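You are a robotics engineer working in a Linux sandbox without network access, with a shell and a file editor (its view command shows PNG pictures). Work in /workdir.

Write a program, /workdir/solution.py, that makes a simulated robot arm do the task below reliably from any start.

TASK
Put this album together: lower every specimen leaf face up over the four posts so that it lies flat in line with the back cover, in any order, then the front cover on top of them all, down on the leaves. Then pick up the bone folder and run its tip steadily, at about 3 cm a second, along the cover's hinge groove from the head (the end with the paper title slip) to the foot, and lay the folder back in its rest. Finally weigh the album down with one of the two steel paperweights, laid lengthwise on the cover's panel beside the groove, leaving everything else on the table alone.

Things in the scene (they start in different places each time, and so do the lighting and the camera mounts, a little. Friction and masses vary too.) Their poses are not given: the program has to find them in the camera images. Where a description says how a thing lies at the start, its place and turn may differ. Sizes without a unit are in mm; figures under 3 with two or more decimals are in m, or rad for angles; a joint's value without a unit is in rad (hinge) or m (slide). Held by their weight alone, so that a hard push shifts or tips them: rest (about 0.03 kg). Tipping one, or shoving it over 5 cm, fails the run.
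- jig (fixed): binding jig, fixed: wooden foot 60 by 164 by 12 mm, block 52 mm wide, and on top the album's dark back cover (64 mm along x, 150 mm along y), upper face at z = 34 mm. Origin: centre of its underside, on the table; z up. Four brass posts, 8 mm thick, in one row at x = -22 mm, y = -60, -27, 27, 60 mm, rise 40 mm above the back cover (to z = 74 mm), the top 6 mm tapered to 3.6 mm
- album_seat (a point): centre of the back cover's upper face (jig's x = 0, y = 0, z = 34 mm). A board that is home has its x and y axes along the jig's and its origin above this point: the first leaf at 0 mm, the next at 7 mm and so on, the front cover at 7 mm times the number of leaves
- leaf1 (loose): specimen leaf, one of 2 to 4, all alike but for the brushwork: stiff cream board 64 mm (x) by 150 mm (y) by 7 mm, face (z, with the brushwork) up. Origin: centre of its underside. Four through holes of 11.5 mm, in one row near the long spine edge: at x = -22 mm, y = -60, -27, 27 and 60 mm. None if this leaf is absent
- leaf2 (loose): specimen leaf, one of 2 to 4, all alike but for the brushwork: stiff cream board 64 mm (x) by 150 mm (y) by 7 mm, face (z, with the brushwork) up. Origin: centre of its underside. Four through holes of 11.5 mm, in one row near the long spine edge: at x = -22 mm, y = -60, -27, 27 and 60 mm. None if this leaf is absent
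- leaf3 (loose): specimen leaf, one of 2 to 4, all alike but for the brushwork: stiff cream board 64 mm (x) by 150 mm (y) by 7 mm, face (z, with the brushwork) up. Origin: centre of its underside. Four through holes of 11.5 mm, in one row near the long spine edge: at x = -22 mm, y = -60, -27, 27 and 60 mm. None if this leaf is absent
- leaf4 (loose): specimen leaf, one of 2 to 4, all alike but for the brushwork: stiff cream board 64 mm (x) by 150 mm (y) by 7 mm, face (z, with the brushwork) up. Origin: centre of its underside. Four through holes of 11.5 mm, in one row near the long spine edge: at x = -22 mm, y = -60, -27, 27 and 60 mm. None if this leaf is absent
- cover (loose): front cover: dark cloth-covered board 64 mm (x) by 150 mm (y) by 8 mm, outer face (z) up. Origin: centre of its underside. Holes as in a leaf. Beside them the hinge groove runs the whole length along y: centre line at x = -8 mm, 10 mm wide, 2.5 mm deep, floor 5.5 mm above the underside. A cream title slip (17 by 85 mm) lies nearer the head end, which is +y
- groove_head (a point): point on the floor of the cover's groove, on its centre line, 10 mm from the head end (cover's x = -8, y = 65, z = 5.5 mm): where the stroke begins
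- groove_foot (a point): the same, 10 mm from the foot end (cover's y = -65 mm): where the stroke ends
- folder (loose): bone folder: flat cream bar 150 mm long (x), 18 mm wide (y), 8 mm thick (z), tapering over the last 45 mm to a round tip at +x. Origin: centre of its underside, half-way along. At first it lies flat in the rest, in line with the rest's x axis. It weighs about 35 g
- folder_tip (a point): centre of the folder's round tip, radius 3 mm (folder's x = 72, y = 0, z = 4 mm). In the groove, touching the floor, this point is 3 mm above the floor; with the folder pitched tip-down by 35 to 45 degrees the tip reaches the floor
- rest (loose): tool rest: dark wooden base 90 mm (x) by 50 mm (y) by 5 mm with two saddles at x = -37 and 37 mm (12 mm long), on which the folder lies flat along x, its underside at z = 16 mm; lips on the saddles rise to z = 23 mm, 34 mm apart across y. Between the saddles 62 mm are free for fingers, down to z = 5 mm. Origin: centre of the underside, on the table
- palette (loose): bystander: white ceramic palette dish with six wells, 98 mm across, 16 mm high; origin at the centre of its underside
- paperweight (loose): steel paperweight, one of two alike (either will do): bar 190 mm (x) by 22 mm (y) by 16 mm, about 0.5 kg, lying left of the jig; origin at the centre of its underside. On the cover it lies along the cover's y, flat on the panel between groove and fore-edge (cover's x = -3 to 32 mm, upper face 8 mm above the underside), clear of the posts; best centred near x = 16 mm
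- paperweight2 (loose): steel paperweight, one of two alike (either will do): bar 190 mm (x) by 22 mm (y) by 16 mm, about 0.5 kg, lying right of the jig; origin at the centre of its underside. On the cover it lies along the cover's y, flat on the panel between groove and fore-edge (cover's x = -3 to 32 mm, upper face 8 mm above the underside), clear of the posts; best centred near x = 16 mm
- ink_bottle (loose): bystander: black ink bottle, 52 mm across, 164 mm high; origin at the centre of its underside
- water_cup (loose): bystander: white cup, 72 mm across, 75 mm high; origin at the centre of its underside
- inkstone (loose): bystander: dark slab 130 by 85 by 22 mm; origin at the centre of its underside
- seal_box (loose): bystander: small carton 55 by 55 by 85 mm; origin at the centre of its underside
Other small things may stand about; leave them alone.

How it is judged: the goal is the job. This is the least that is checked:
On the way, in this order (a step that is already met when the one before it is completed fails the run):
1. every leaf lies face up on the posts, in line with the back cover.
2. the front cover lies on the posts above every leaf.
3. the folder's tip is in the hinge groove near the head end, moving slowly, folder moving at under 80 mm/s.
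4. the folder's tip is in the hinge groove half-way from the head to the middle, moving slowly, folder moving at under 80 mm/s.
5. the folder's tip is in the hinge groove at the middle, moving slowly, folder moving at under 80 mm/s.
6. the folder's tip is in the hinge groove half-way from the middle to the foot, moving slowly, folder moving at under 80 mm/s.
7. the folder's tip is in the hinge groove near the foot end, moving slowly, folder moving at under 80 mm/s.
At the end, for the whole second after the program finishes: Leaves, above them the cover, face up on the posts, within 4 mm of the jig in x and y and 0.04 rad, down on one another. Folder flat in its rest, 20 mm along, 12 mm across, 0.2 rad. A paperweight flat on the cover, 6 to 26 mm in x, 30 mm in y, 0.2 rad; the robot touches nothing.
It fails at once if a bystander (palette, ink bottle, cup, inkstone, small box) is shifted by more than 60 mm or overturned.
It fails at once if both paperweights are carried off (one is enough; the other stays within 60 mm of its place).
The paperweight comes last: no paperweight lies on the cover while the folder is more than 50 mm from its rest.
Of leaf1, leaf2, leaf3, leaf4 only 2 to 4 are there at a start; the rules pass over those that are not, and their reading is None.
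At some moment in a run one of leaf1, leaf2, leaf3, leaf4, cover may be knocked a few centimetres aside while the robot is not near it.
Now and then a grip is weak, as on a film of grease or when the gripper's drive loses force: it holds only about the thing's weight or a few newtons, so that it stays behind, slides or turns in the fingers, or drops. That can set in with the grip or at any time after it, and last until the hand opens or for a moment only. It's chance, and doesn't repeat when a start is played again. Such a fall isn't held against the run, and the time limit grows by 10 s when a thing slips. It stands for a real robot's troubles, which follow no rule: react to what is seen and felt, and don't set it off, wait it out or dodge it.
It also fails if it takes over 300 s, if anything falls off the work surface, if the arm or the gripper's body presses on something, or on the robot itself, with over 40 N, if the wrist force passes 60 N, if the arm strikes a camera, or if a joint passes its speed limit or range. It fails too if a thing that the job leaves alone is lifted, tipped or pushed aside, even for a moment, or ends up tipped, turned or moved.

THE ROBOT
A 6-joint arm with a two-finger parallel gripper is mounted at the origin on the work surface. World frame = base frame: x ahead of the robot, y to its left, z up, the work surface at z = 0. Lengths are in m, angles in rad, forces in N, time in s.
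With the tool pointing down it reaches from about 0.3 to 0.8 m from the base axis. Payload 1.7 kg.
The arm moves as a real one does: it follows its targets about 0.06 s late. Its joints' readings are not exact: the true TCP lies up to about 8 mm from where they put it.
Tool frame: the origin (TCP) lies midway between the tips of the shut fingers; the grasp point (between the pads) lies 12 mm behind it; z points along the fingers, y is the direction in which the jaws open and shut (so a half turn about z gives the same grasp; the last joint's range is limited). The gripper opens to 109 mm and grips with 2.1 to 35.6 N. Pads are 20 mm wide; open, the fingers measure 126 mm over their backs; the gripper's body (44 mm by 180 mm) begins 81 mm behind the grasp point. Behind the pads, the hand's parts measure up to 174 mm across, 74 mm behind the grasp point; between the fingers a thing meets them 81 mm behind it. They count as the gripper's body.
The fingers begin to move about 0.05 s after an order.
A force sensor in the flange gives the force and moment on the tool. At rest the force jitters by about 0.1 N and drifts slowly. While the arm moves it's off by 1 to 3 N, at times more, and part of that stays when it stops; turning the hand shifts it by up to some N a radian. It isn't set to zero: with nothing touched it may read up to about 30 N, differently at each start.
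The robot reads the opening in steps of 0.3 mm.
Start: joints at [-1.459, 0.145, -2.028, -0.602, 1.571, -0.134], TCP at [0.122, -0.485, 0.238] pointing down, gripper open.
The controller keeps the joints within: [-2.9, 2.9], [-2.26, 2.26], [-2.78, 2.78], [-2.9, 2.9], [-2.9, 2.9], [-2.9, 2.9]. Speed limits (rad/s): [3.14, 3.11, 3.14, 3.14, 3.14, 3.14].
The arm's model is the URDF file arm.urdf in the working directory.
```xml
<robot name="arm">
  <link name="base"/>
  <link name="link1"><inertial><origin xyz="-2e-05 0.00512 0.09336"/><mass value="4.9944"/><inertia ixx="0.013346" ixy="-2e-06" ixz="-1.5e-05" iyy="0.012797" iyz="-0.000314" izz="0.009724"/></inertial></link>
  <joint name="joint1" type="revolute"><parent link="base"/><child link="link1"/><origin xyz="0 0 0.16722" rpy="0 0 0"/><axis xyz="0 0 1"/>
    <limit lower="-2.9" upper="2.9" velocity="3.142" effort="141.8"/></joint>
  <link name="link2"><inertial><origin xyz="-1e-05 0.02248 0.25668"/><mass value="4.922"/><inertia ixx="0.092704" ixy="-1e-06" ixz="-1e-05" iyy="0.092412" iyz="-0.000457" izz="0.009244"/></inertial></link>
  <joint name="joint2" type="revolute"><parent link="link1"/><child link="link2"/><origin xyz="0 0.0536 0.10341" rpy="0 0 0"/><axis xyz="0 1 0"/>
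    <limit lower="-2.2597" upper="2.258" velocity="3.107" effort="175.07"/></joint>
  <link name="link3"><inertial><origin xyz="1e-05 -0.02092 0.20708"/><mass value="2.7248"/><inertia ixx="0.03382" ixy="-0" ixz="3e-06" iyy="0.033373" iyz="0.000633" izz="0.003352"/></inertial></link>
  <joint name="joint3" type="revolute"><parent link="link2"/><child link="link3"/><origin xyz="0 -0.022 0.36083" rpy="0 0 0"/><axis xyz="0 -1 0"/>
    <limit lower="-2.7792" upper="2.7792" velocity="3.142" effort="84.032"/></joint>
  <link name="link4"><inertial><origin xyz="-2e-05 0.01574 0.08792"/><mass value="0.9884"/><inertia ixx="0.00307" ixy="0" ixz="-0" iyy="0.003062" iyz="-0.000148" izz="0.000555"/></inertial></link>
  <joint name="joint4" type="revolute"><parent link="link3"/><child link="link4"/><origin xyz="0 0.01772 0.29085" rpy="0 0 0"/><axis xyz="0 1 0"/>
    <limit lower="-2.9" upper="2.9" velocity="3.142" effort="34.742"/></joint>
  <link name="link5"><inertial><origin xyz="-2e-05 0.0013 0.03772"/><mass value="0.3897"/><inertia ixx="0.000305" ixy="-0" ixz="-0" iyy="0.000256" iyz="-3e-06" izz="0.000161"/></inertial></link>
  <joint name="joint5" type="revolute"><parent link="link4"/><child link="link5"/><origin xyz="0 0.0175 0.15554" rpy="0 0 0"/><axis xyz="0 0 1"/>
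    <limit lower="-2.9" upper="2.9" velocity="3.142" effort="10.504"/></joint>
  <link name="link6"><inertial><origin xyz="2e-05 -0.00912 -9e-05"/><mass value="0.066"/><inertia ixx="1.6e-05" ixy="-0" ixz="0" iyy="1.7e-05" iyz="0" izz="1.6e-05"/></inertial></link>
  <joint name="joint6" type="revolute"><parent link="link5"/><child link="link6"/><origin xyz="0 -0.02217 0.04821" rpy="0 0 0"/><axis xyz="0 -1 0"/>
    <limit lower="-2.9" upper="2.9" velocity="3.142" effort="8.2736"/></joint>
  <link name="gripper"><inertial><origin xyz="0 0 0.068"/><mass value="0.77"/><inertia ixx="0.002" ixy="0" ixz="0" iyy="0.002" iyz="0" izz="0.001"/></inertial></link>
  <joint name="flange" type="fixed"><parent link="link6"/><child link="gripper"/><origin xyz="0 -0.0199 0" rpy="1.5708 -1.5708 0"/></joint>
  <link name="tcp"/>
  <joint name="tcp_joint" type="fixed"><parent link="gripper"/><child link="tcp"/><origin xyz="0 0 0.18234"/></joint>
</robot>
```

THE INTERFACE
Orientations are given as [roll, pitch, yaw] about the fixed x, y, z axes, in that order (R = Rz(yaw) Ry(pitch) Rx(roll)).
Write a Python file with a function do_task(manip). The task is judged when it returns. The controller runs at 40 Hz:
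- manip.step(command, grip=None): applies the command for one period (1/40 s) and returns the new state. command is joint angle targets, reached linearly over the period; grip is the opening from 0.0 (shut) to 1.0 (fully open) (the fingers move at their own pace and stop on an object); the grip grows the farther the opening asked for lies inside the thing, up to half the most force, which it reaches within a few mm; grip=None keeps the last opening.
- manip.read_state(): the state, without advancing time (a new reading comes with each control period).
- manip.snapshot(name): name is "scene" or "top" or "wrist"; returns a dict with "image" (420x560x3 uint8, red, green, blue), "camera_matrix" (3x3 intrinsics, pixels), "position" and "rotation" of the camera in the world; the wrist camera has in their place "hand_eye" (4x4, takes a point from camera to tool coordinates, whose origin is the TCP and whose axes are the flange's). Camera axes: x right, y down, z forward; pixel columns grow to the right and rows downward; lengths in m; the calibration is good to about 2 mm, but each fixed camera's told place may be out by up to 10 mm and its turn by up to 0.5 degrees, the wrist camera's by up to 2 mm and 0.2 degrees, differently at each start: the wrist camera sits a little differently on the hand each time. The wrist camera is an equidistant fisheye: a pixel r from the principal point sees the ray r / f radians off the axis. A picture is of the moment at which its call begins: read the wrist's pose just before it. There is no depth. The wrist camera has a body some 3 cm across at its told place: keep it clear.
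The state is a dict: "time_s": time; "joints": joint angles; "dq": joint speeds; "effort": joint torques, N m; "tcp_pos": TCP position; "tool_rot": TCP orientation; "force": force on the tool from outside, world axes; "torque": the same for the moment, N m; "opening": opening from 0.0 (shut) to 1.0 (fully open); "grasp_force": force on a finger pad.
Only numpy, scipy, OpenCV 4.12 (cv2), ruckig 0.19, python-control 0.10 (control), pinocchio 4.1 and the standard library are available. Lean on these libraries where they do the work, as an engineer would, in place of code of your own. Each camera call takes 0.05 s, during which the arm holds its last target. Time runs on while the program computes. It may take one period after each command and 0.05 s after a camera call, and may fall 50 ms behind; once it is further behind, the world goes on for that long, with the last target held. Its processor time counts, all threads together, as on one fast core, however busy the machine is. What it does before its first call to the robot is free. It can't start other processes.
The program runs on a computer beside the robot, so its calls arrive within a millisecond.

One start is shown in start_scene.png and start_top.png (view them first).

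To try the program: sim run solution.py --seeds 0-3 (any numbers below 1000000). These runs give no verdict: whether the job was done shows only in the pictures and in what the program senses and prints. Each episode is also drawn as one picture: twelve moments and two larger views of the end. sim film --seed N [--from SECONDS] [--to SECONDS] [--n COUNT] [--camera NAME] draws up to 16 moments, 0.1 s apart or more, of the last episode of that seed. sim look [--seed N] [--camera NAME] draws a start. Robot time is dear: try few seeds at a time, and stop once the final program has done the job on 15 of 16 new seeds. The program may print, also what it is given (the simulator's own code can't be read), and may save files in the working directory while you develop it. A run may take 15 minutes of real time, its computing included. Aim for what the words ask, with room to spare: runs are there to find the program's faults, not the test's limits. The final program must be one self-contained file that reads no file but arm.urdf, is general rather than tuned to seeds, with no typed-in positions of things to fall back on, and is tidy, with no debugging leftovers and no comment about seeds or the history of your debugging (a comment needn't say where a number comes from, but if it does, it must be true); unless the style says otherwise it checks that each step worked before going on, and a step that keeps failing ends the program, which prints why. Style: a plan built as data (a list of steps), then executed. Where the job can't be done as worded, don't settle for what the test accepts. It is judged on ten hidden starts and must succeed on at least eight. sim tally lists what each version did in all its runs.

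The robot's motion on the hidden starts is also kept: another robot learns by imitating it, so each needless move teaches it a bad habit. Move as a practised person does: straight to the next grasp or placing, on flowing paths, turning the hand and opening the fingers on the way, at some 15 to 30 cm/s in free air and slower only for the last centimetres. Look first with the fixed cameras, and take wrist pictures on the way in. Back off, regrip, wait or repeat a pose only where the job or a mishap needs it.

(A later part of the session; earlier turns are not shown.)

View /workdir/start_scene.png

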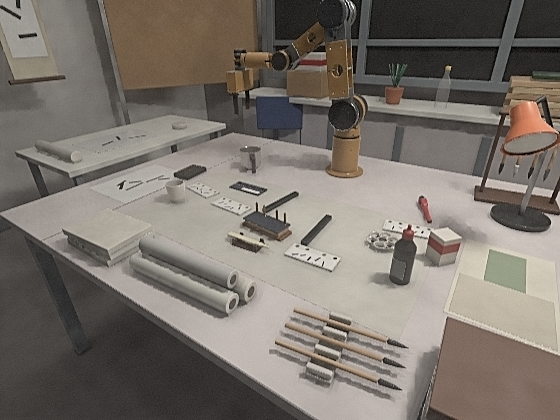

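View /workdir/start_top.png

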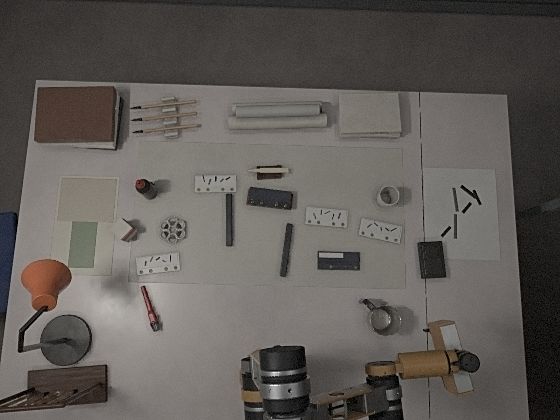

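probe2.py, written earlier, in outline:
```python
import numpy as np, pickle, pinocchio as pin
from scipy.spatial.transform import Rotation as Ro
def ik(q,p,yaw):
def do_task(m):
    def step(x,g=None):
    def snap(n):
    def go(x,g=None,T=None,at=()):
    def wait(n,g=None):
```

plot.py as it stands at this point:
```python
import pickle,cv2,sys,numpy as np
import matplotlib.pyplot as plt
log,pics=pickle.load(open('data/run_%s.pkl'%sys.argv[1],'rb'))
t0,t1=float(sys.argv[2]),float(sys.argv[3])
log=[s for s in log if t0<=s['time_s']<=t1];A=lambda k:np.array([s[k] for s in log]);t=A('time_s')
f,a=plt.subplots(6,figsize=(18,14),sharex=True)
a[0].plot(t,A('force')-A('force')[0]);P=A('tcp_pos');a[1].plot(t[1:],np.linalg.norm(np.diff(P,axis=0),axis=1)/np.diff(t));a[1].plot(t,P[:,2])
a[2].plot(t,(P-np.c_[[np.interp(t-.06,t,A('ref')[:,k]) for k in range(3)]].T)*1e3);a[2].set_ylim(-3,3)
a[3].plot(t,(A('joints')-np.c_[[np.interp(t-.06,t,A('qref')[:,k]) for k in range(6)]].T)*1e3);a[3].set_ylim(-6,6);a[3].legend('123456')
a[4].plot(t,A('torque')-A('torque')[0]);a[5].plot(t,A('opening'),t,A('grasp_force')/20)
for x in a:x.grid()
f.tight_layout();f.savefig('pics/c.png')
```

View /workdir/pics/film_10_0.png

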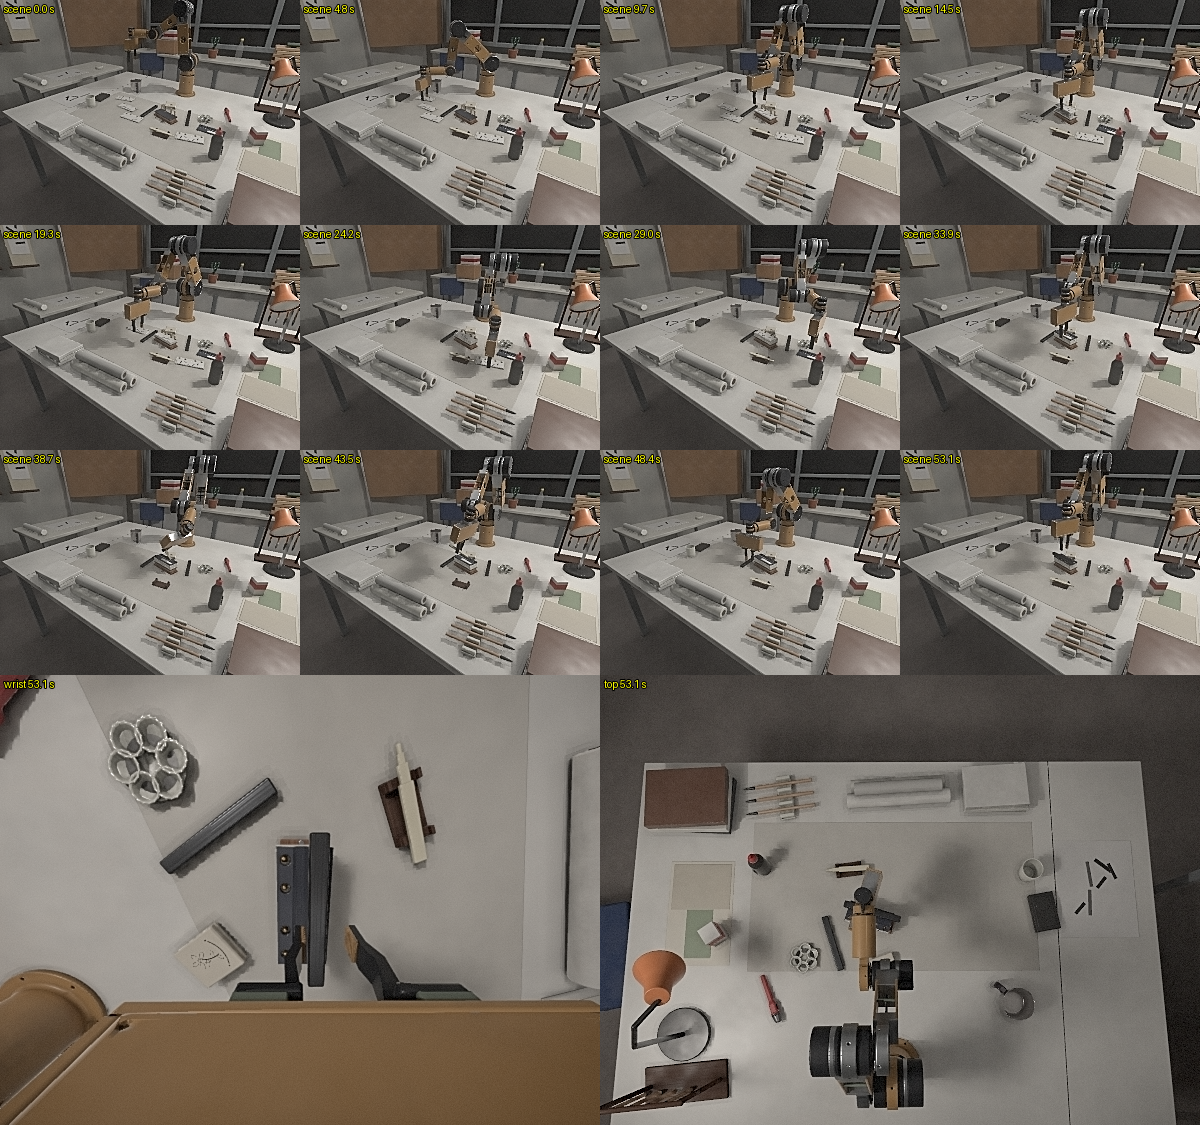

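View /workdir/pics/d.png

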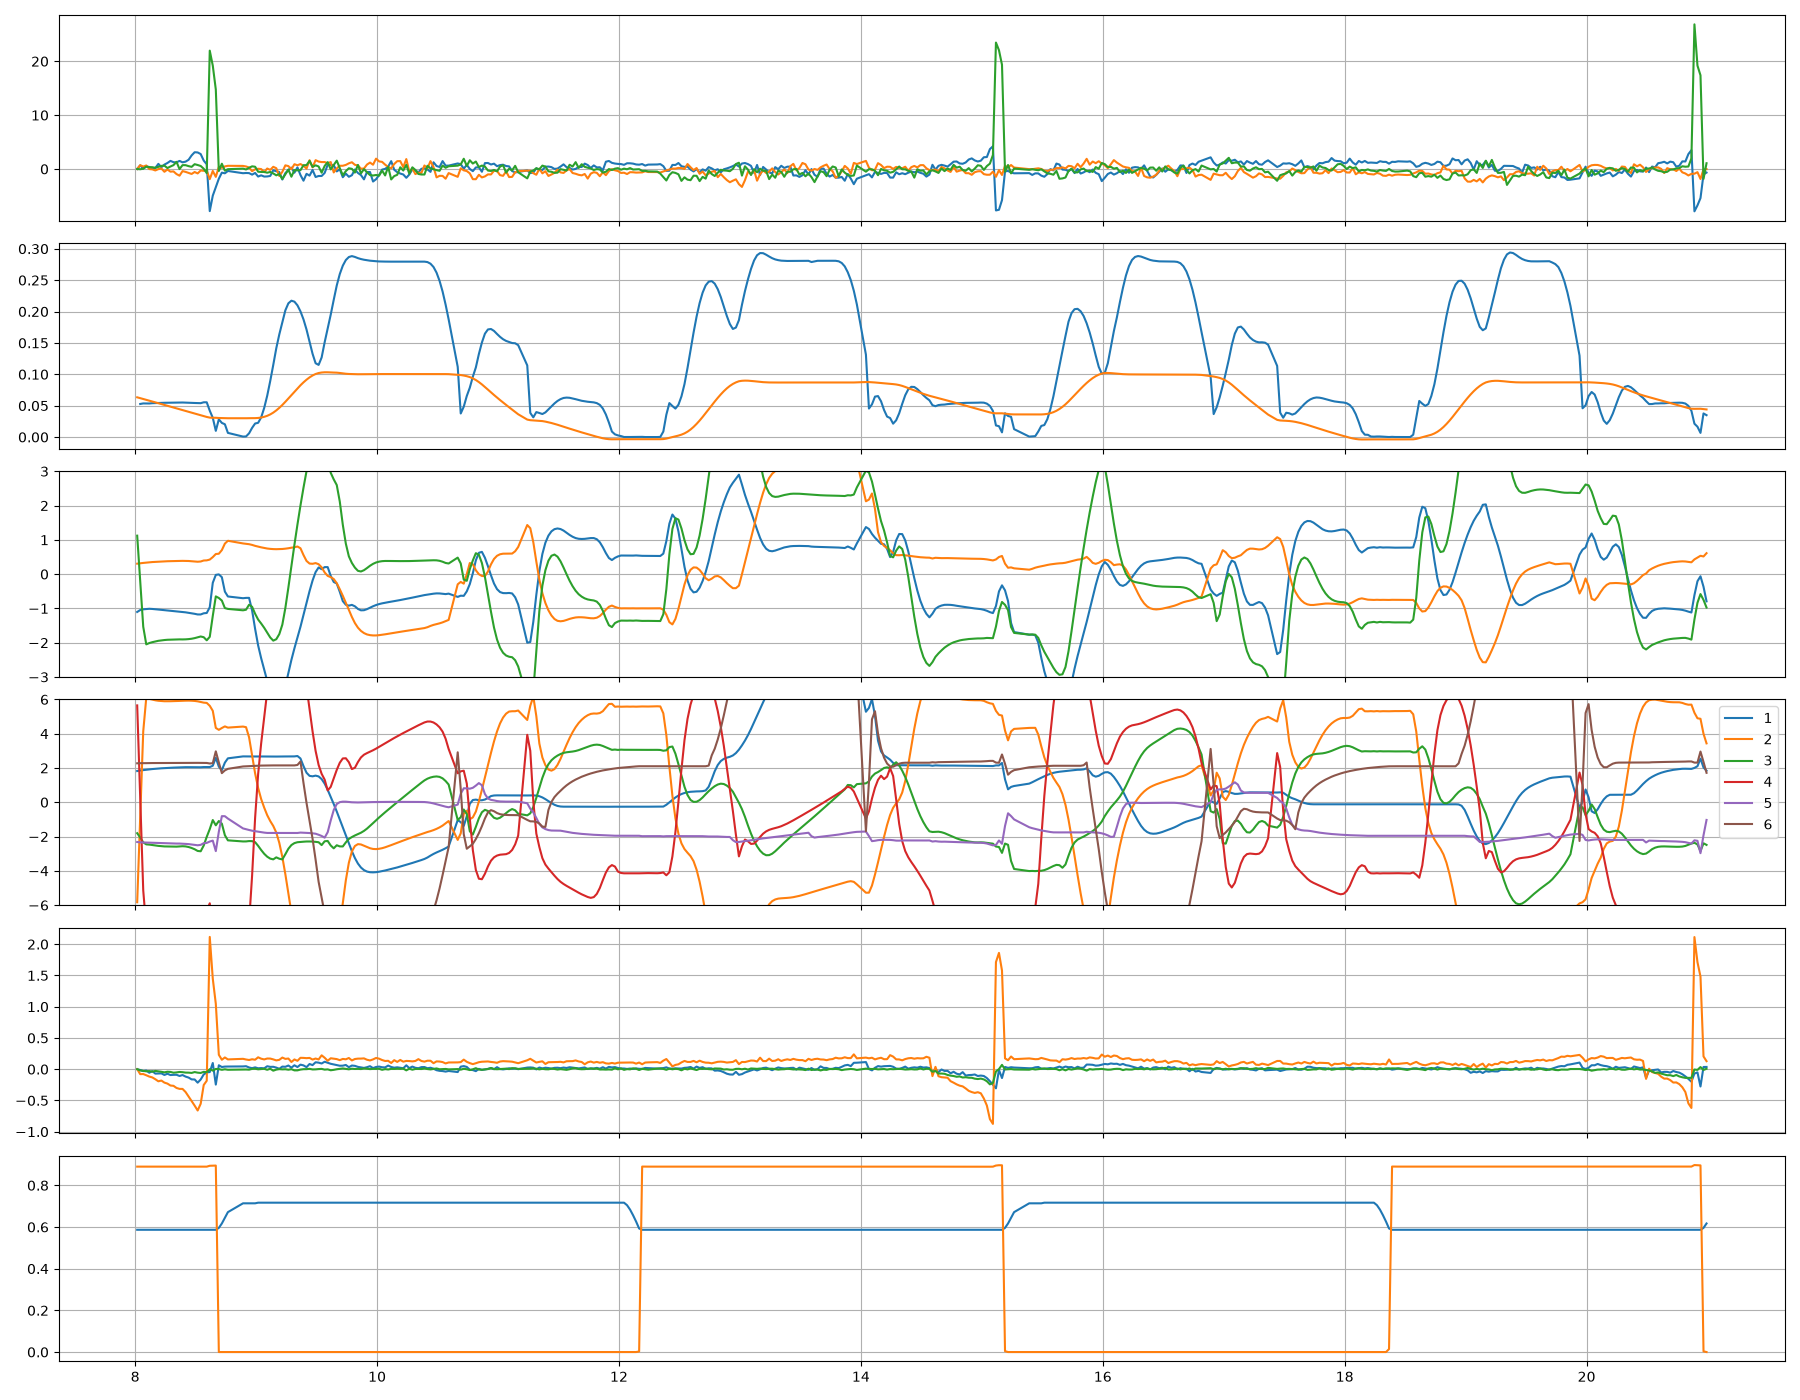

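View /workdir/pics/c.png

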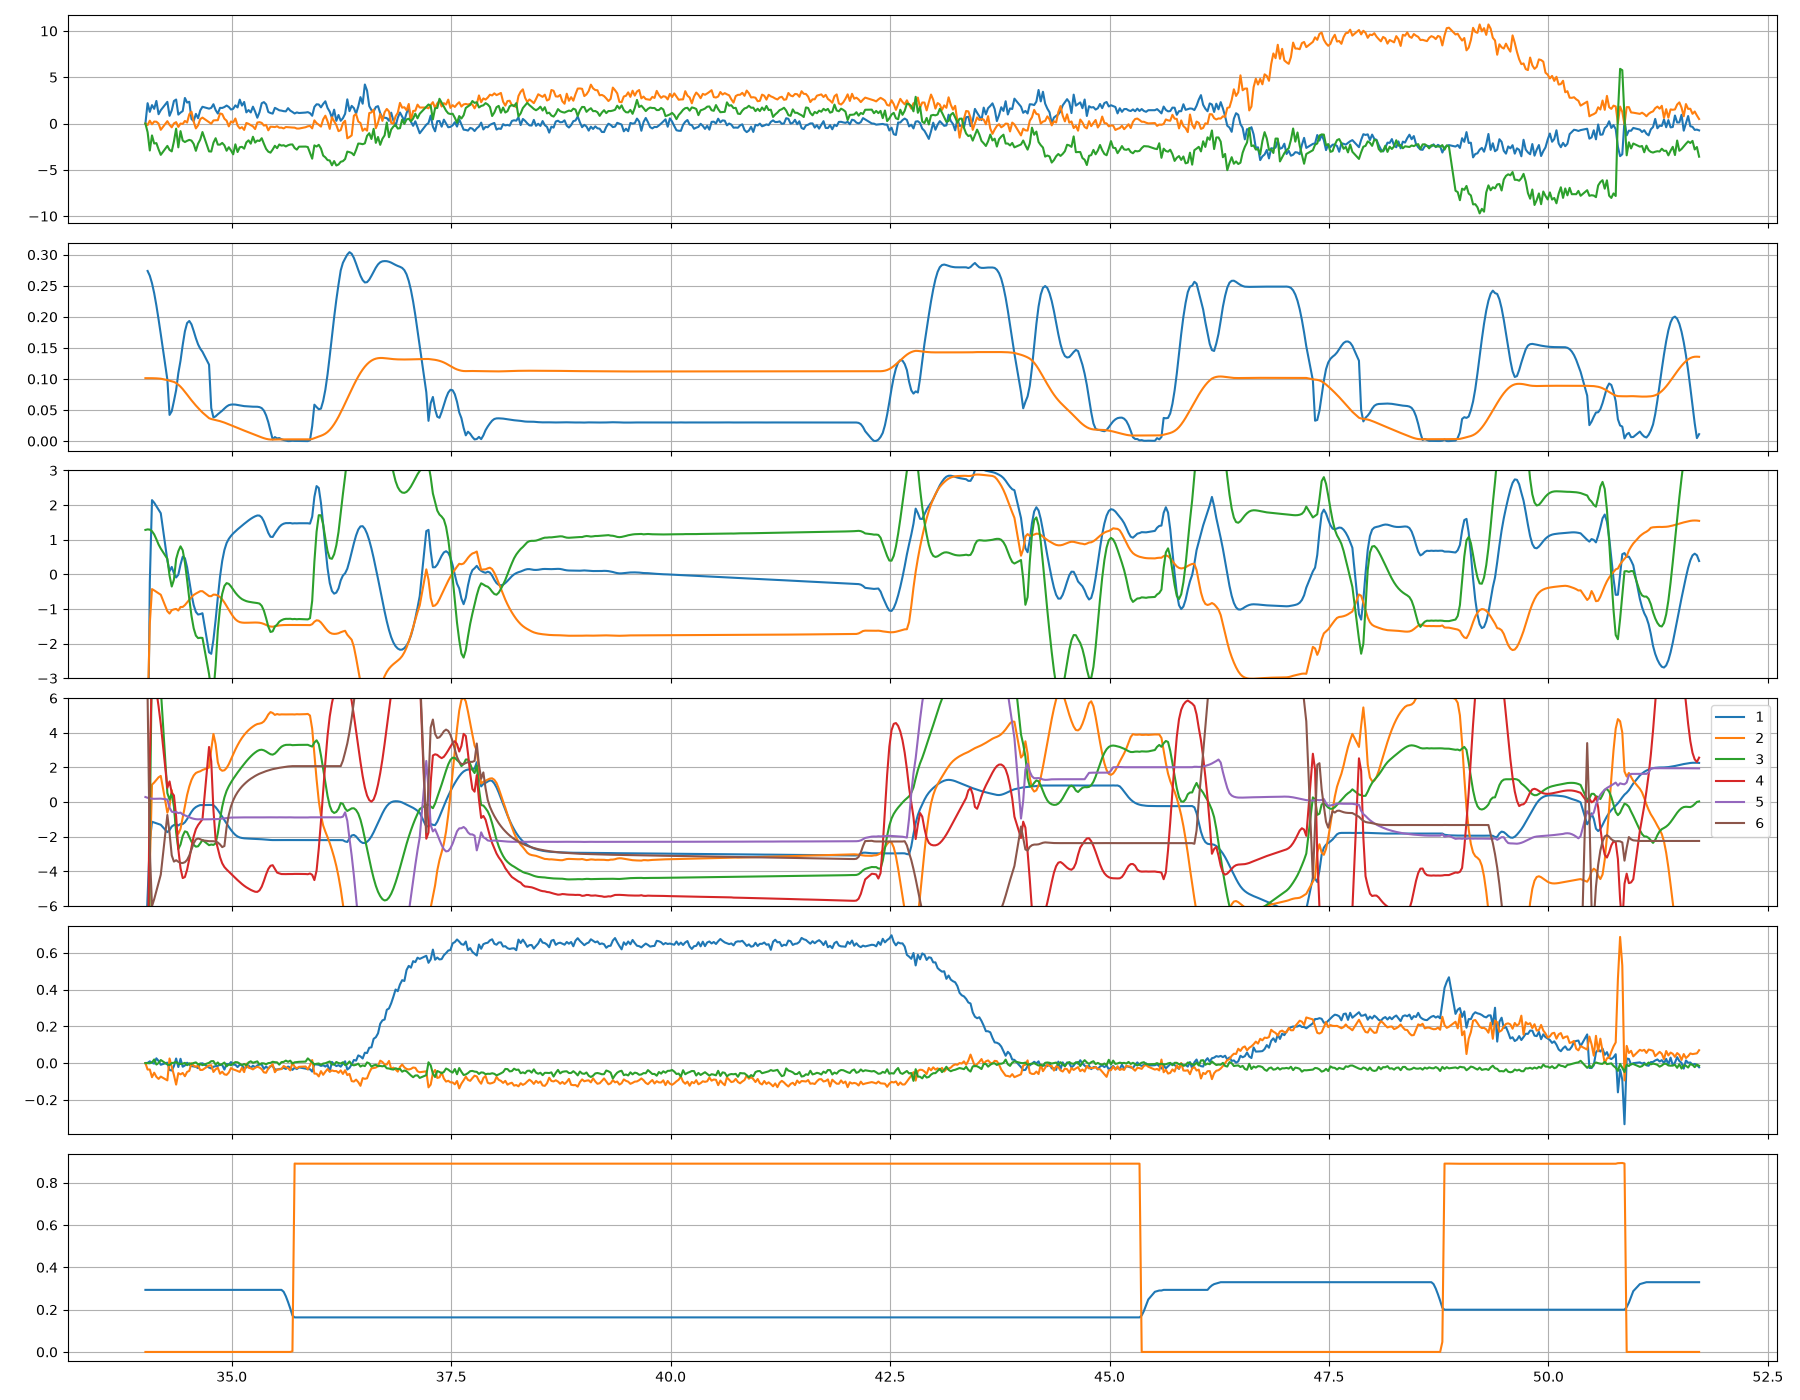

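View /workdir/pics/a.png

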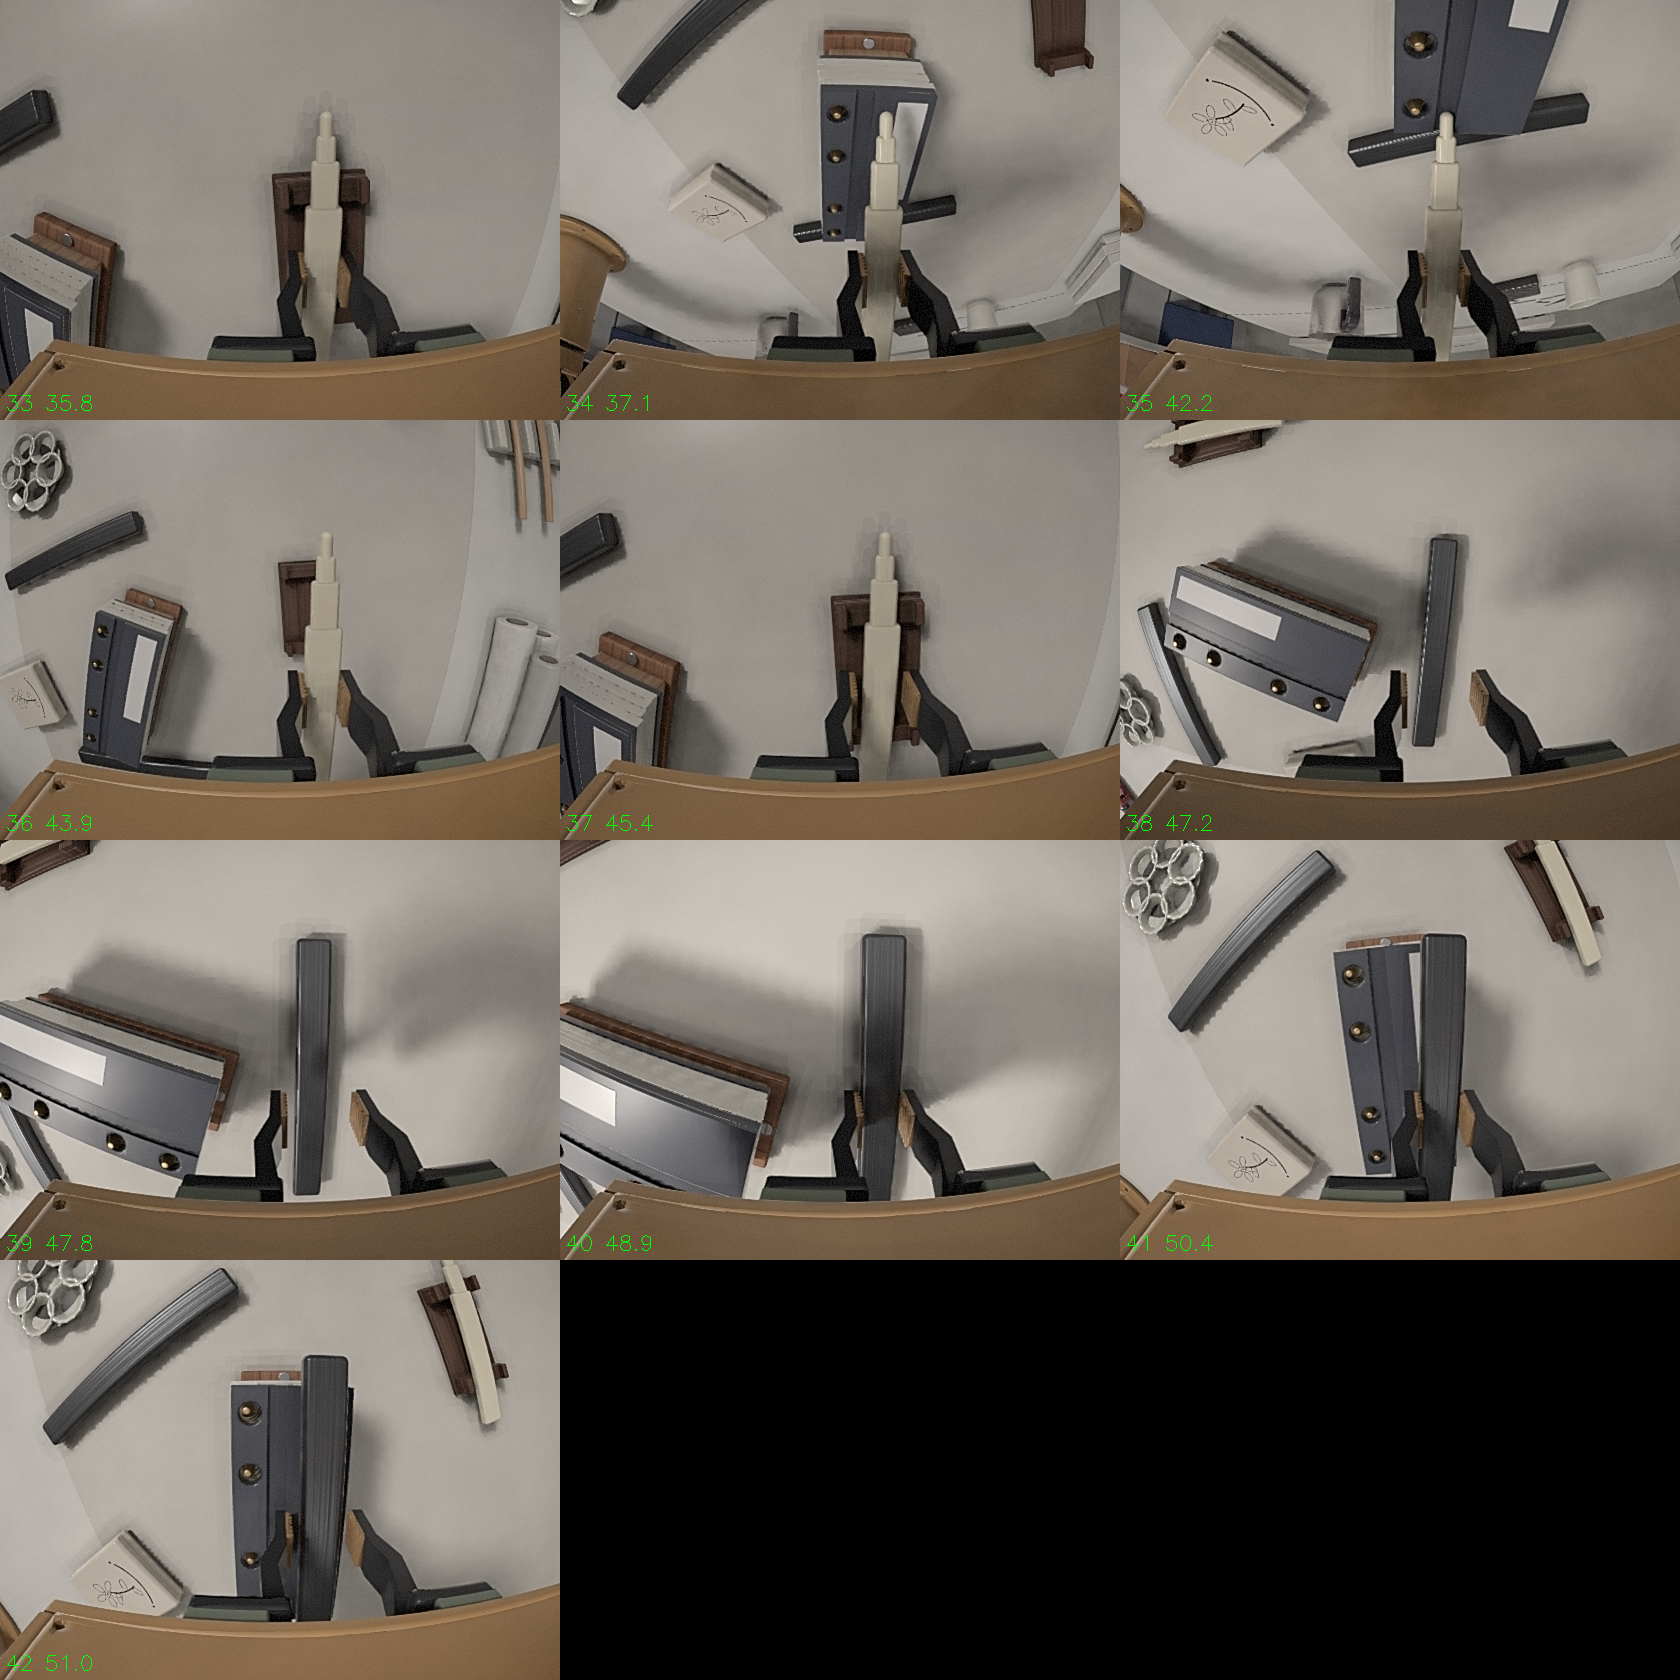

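```bash
cd /workdir; cat > v.py <<'E'
import pickle,numpy as np
from scipy.optimize import least_squares
from probe2 import ik
import matplotlib.pyplot as plt
log,pics=pickle.load(open('data/run_1944.pkl','rb'))
A=lambda k:np.array([s[k] for s in log]);t=A('time_s');C=A('cmd');J=A('joints');V=A('dq');E=A('effort')
import pinocchio as pin
from probe2 import M,D
G=np.array([pin.computeGeneralizedGravity(M,D,q).copy() for q in J])
tt=np.arange(t[0],t[-1],.005)
# command with holds
tk=np.ravel(np.c_[t[1:]-.0249,t[1:]]);Ck=np.stack([C[:-1],C[1:]],1).reshape(-1,6)
from scipy.signal import lfilter
lp=lambda x,tau:lfilter([1-np.exp(-.005/tau)],[1,-np.exp(-.005/tau)],x-x[0])+x[0]
f,a=plt.subplots(6,figsize=(18,14))
for j in range(6):
    c=np.interp(tt,tk,Ck[:,j]);q=np.interp(tt,t,J[:,j]);v=np.interp(tt,t,V[:,j]);y=np.interp(tt,t,(E-G)[:,j])
    def res(p,full=False):
        r=lp(np.interp(tt-p[0],tt,c),abs(p[1])+1e-3);e=r-q
        X=np.c_[e,lp(e,p[2])*p[2],np.gradient(r,.005),v,1+0*e]
        m=(tt>2)&(tt<47);k=np.linalg.lstsq(X[m],y[m],rcond=None)[0]
        return (k,X@k) if full else (X@k-y)[m]
    s=least_squares(res,[.03,.02,3],bounds=([0,0,.1],[.1,.1,100]),x_scale=[.01,.01,1]);k,p=res(s.x,True);print(j,s.x.round(3),k.round(1),np.std(s.fun).round(2),'tau',k[0]/k[1])
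    a[j].plot(tt,y,tt,p);a[j].set_xlim(8,22)
f.savefig('pics/c.png')
E
python3 v.py
```

```text
0 [1.0000e-03 3.0000e-02 1.7837e+01] [1182.2  208.    74.7  -89.4   -4.4] 3.14 tau 5.68241368512614
1 [1.0000e-03 2.4000e-02 1.6509e+01] [1433.8  415.9   99.1 -109.7   -7.8] 4.86 tau 3.4471291275808005
2 [ 0.     0.048 12.512] [ 9.977e+02  5.186e+02  3.130e+01 -3.420e+01 -2.000e-01] 2.05 tau 1.9237272466734292
3 [0.    0.026 0.571] [295.3 280.2   4.6  -9.7  -0.7] 0.92 tau 1.0539136205343445
4 [0.    0.038 3.763] [ 2.432e+02  6.440e+01  5.000e-01 -3.300e+00 -2.000e-01] 0.29 tau 3.778352920122199
5 [1.6000e-02 2.9000e-02 3.1676e+01] [165.3 -56.6  -0.9   1.   -0.8] 0.43 tau -2.9201521594554056
```

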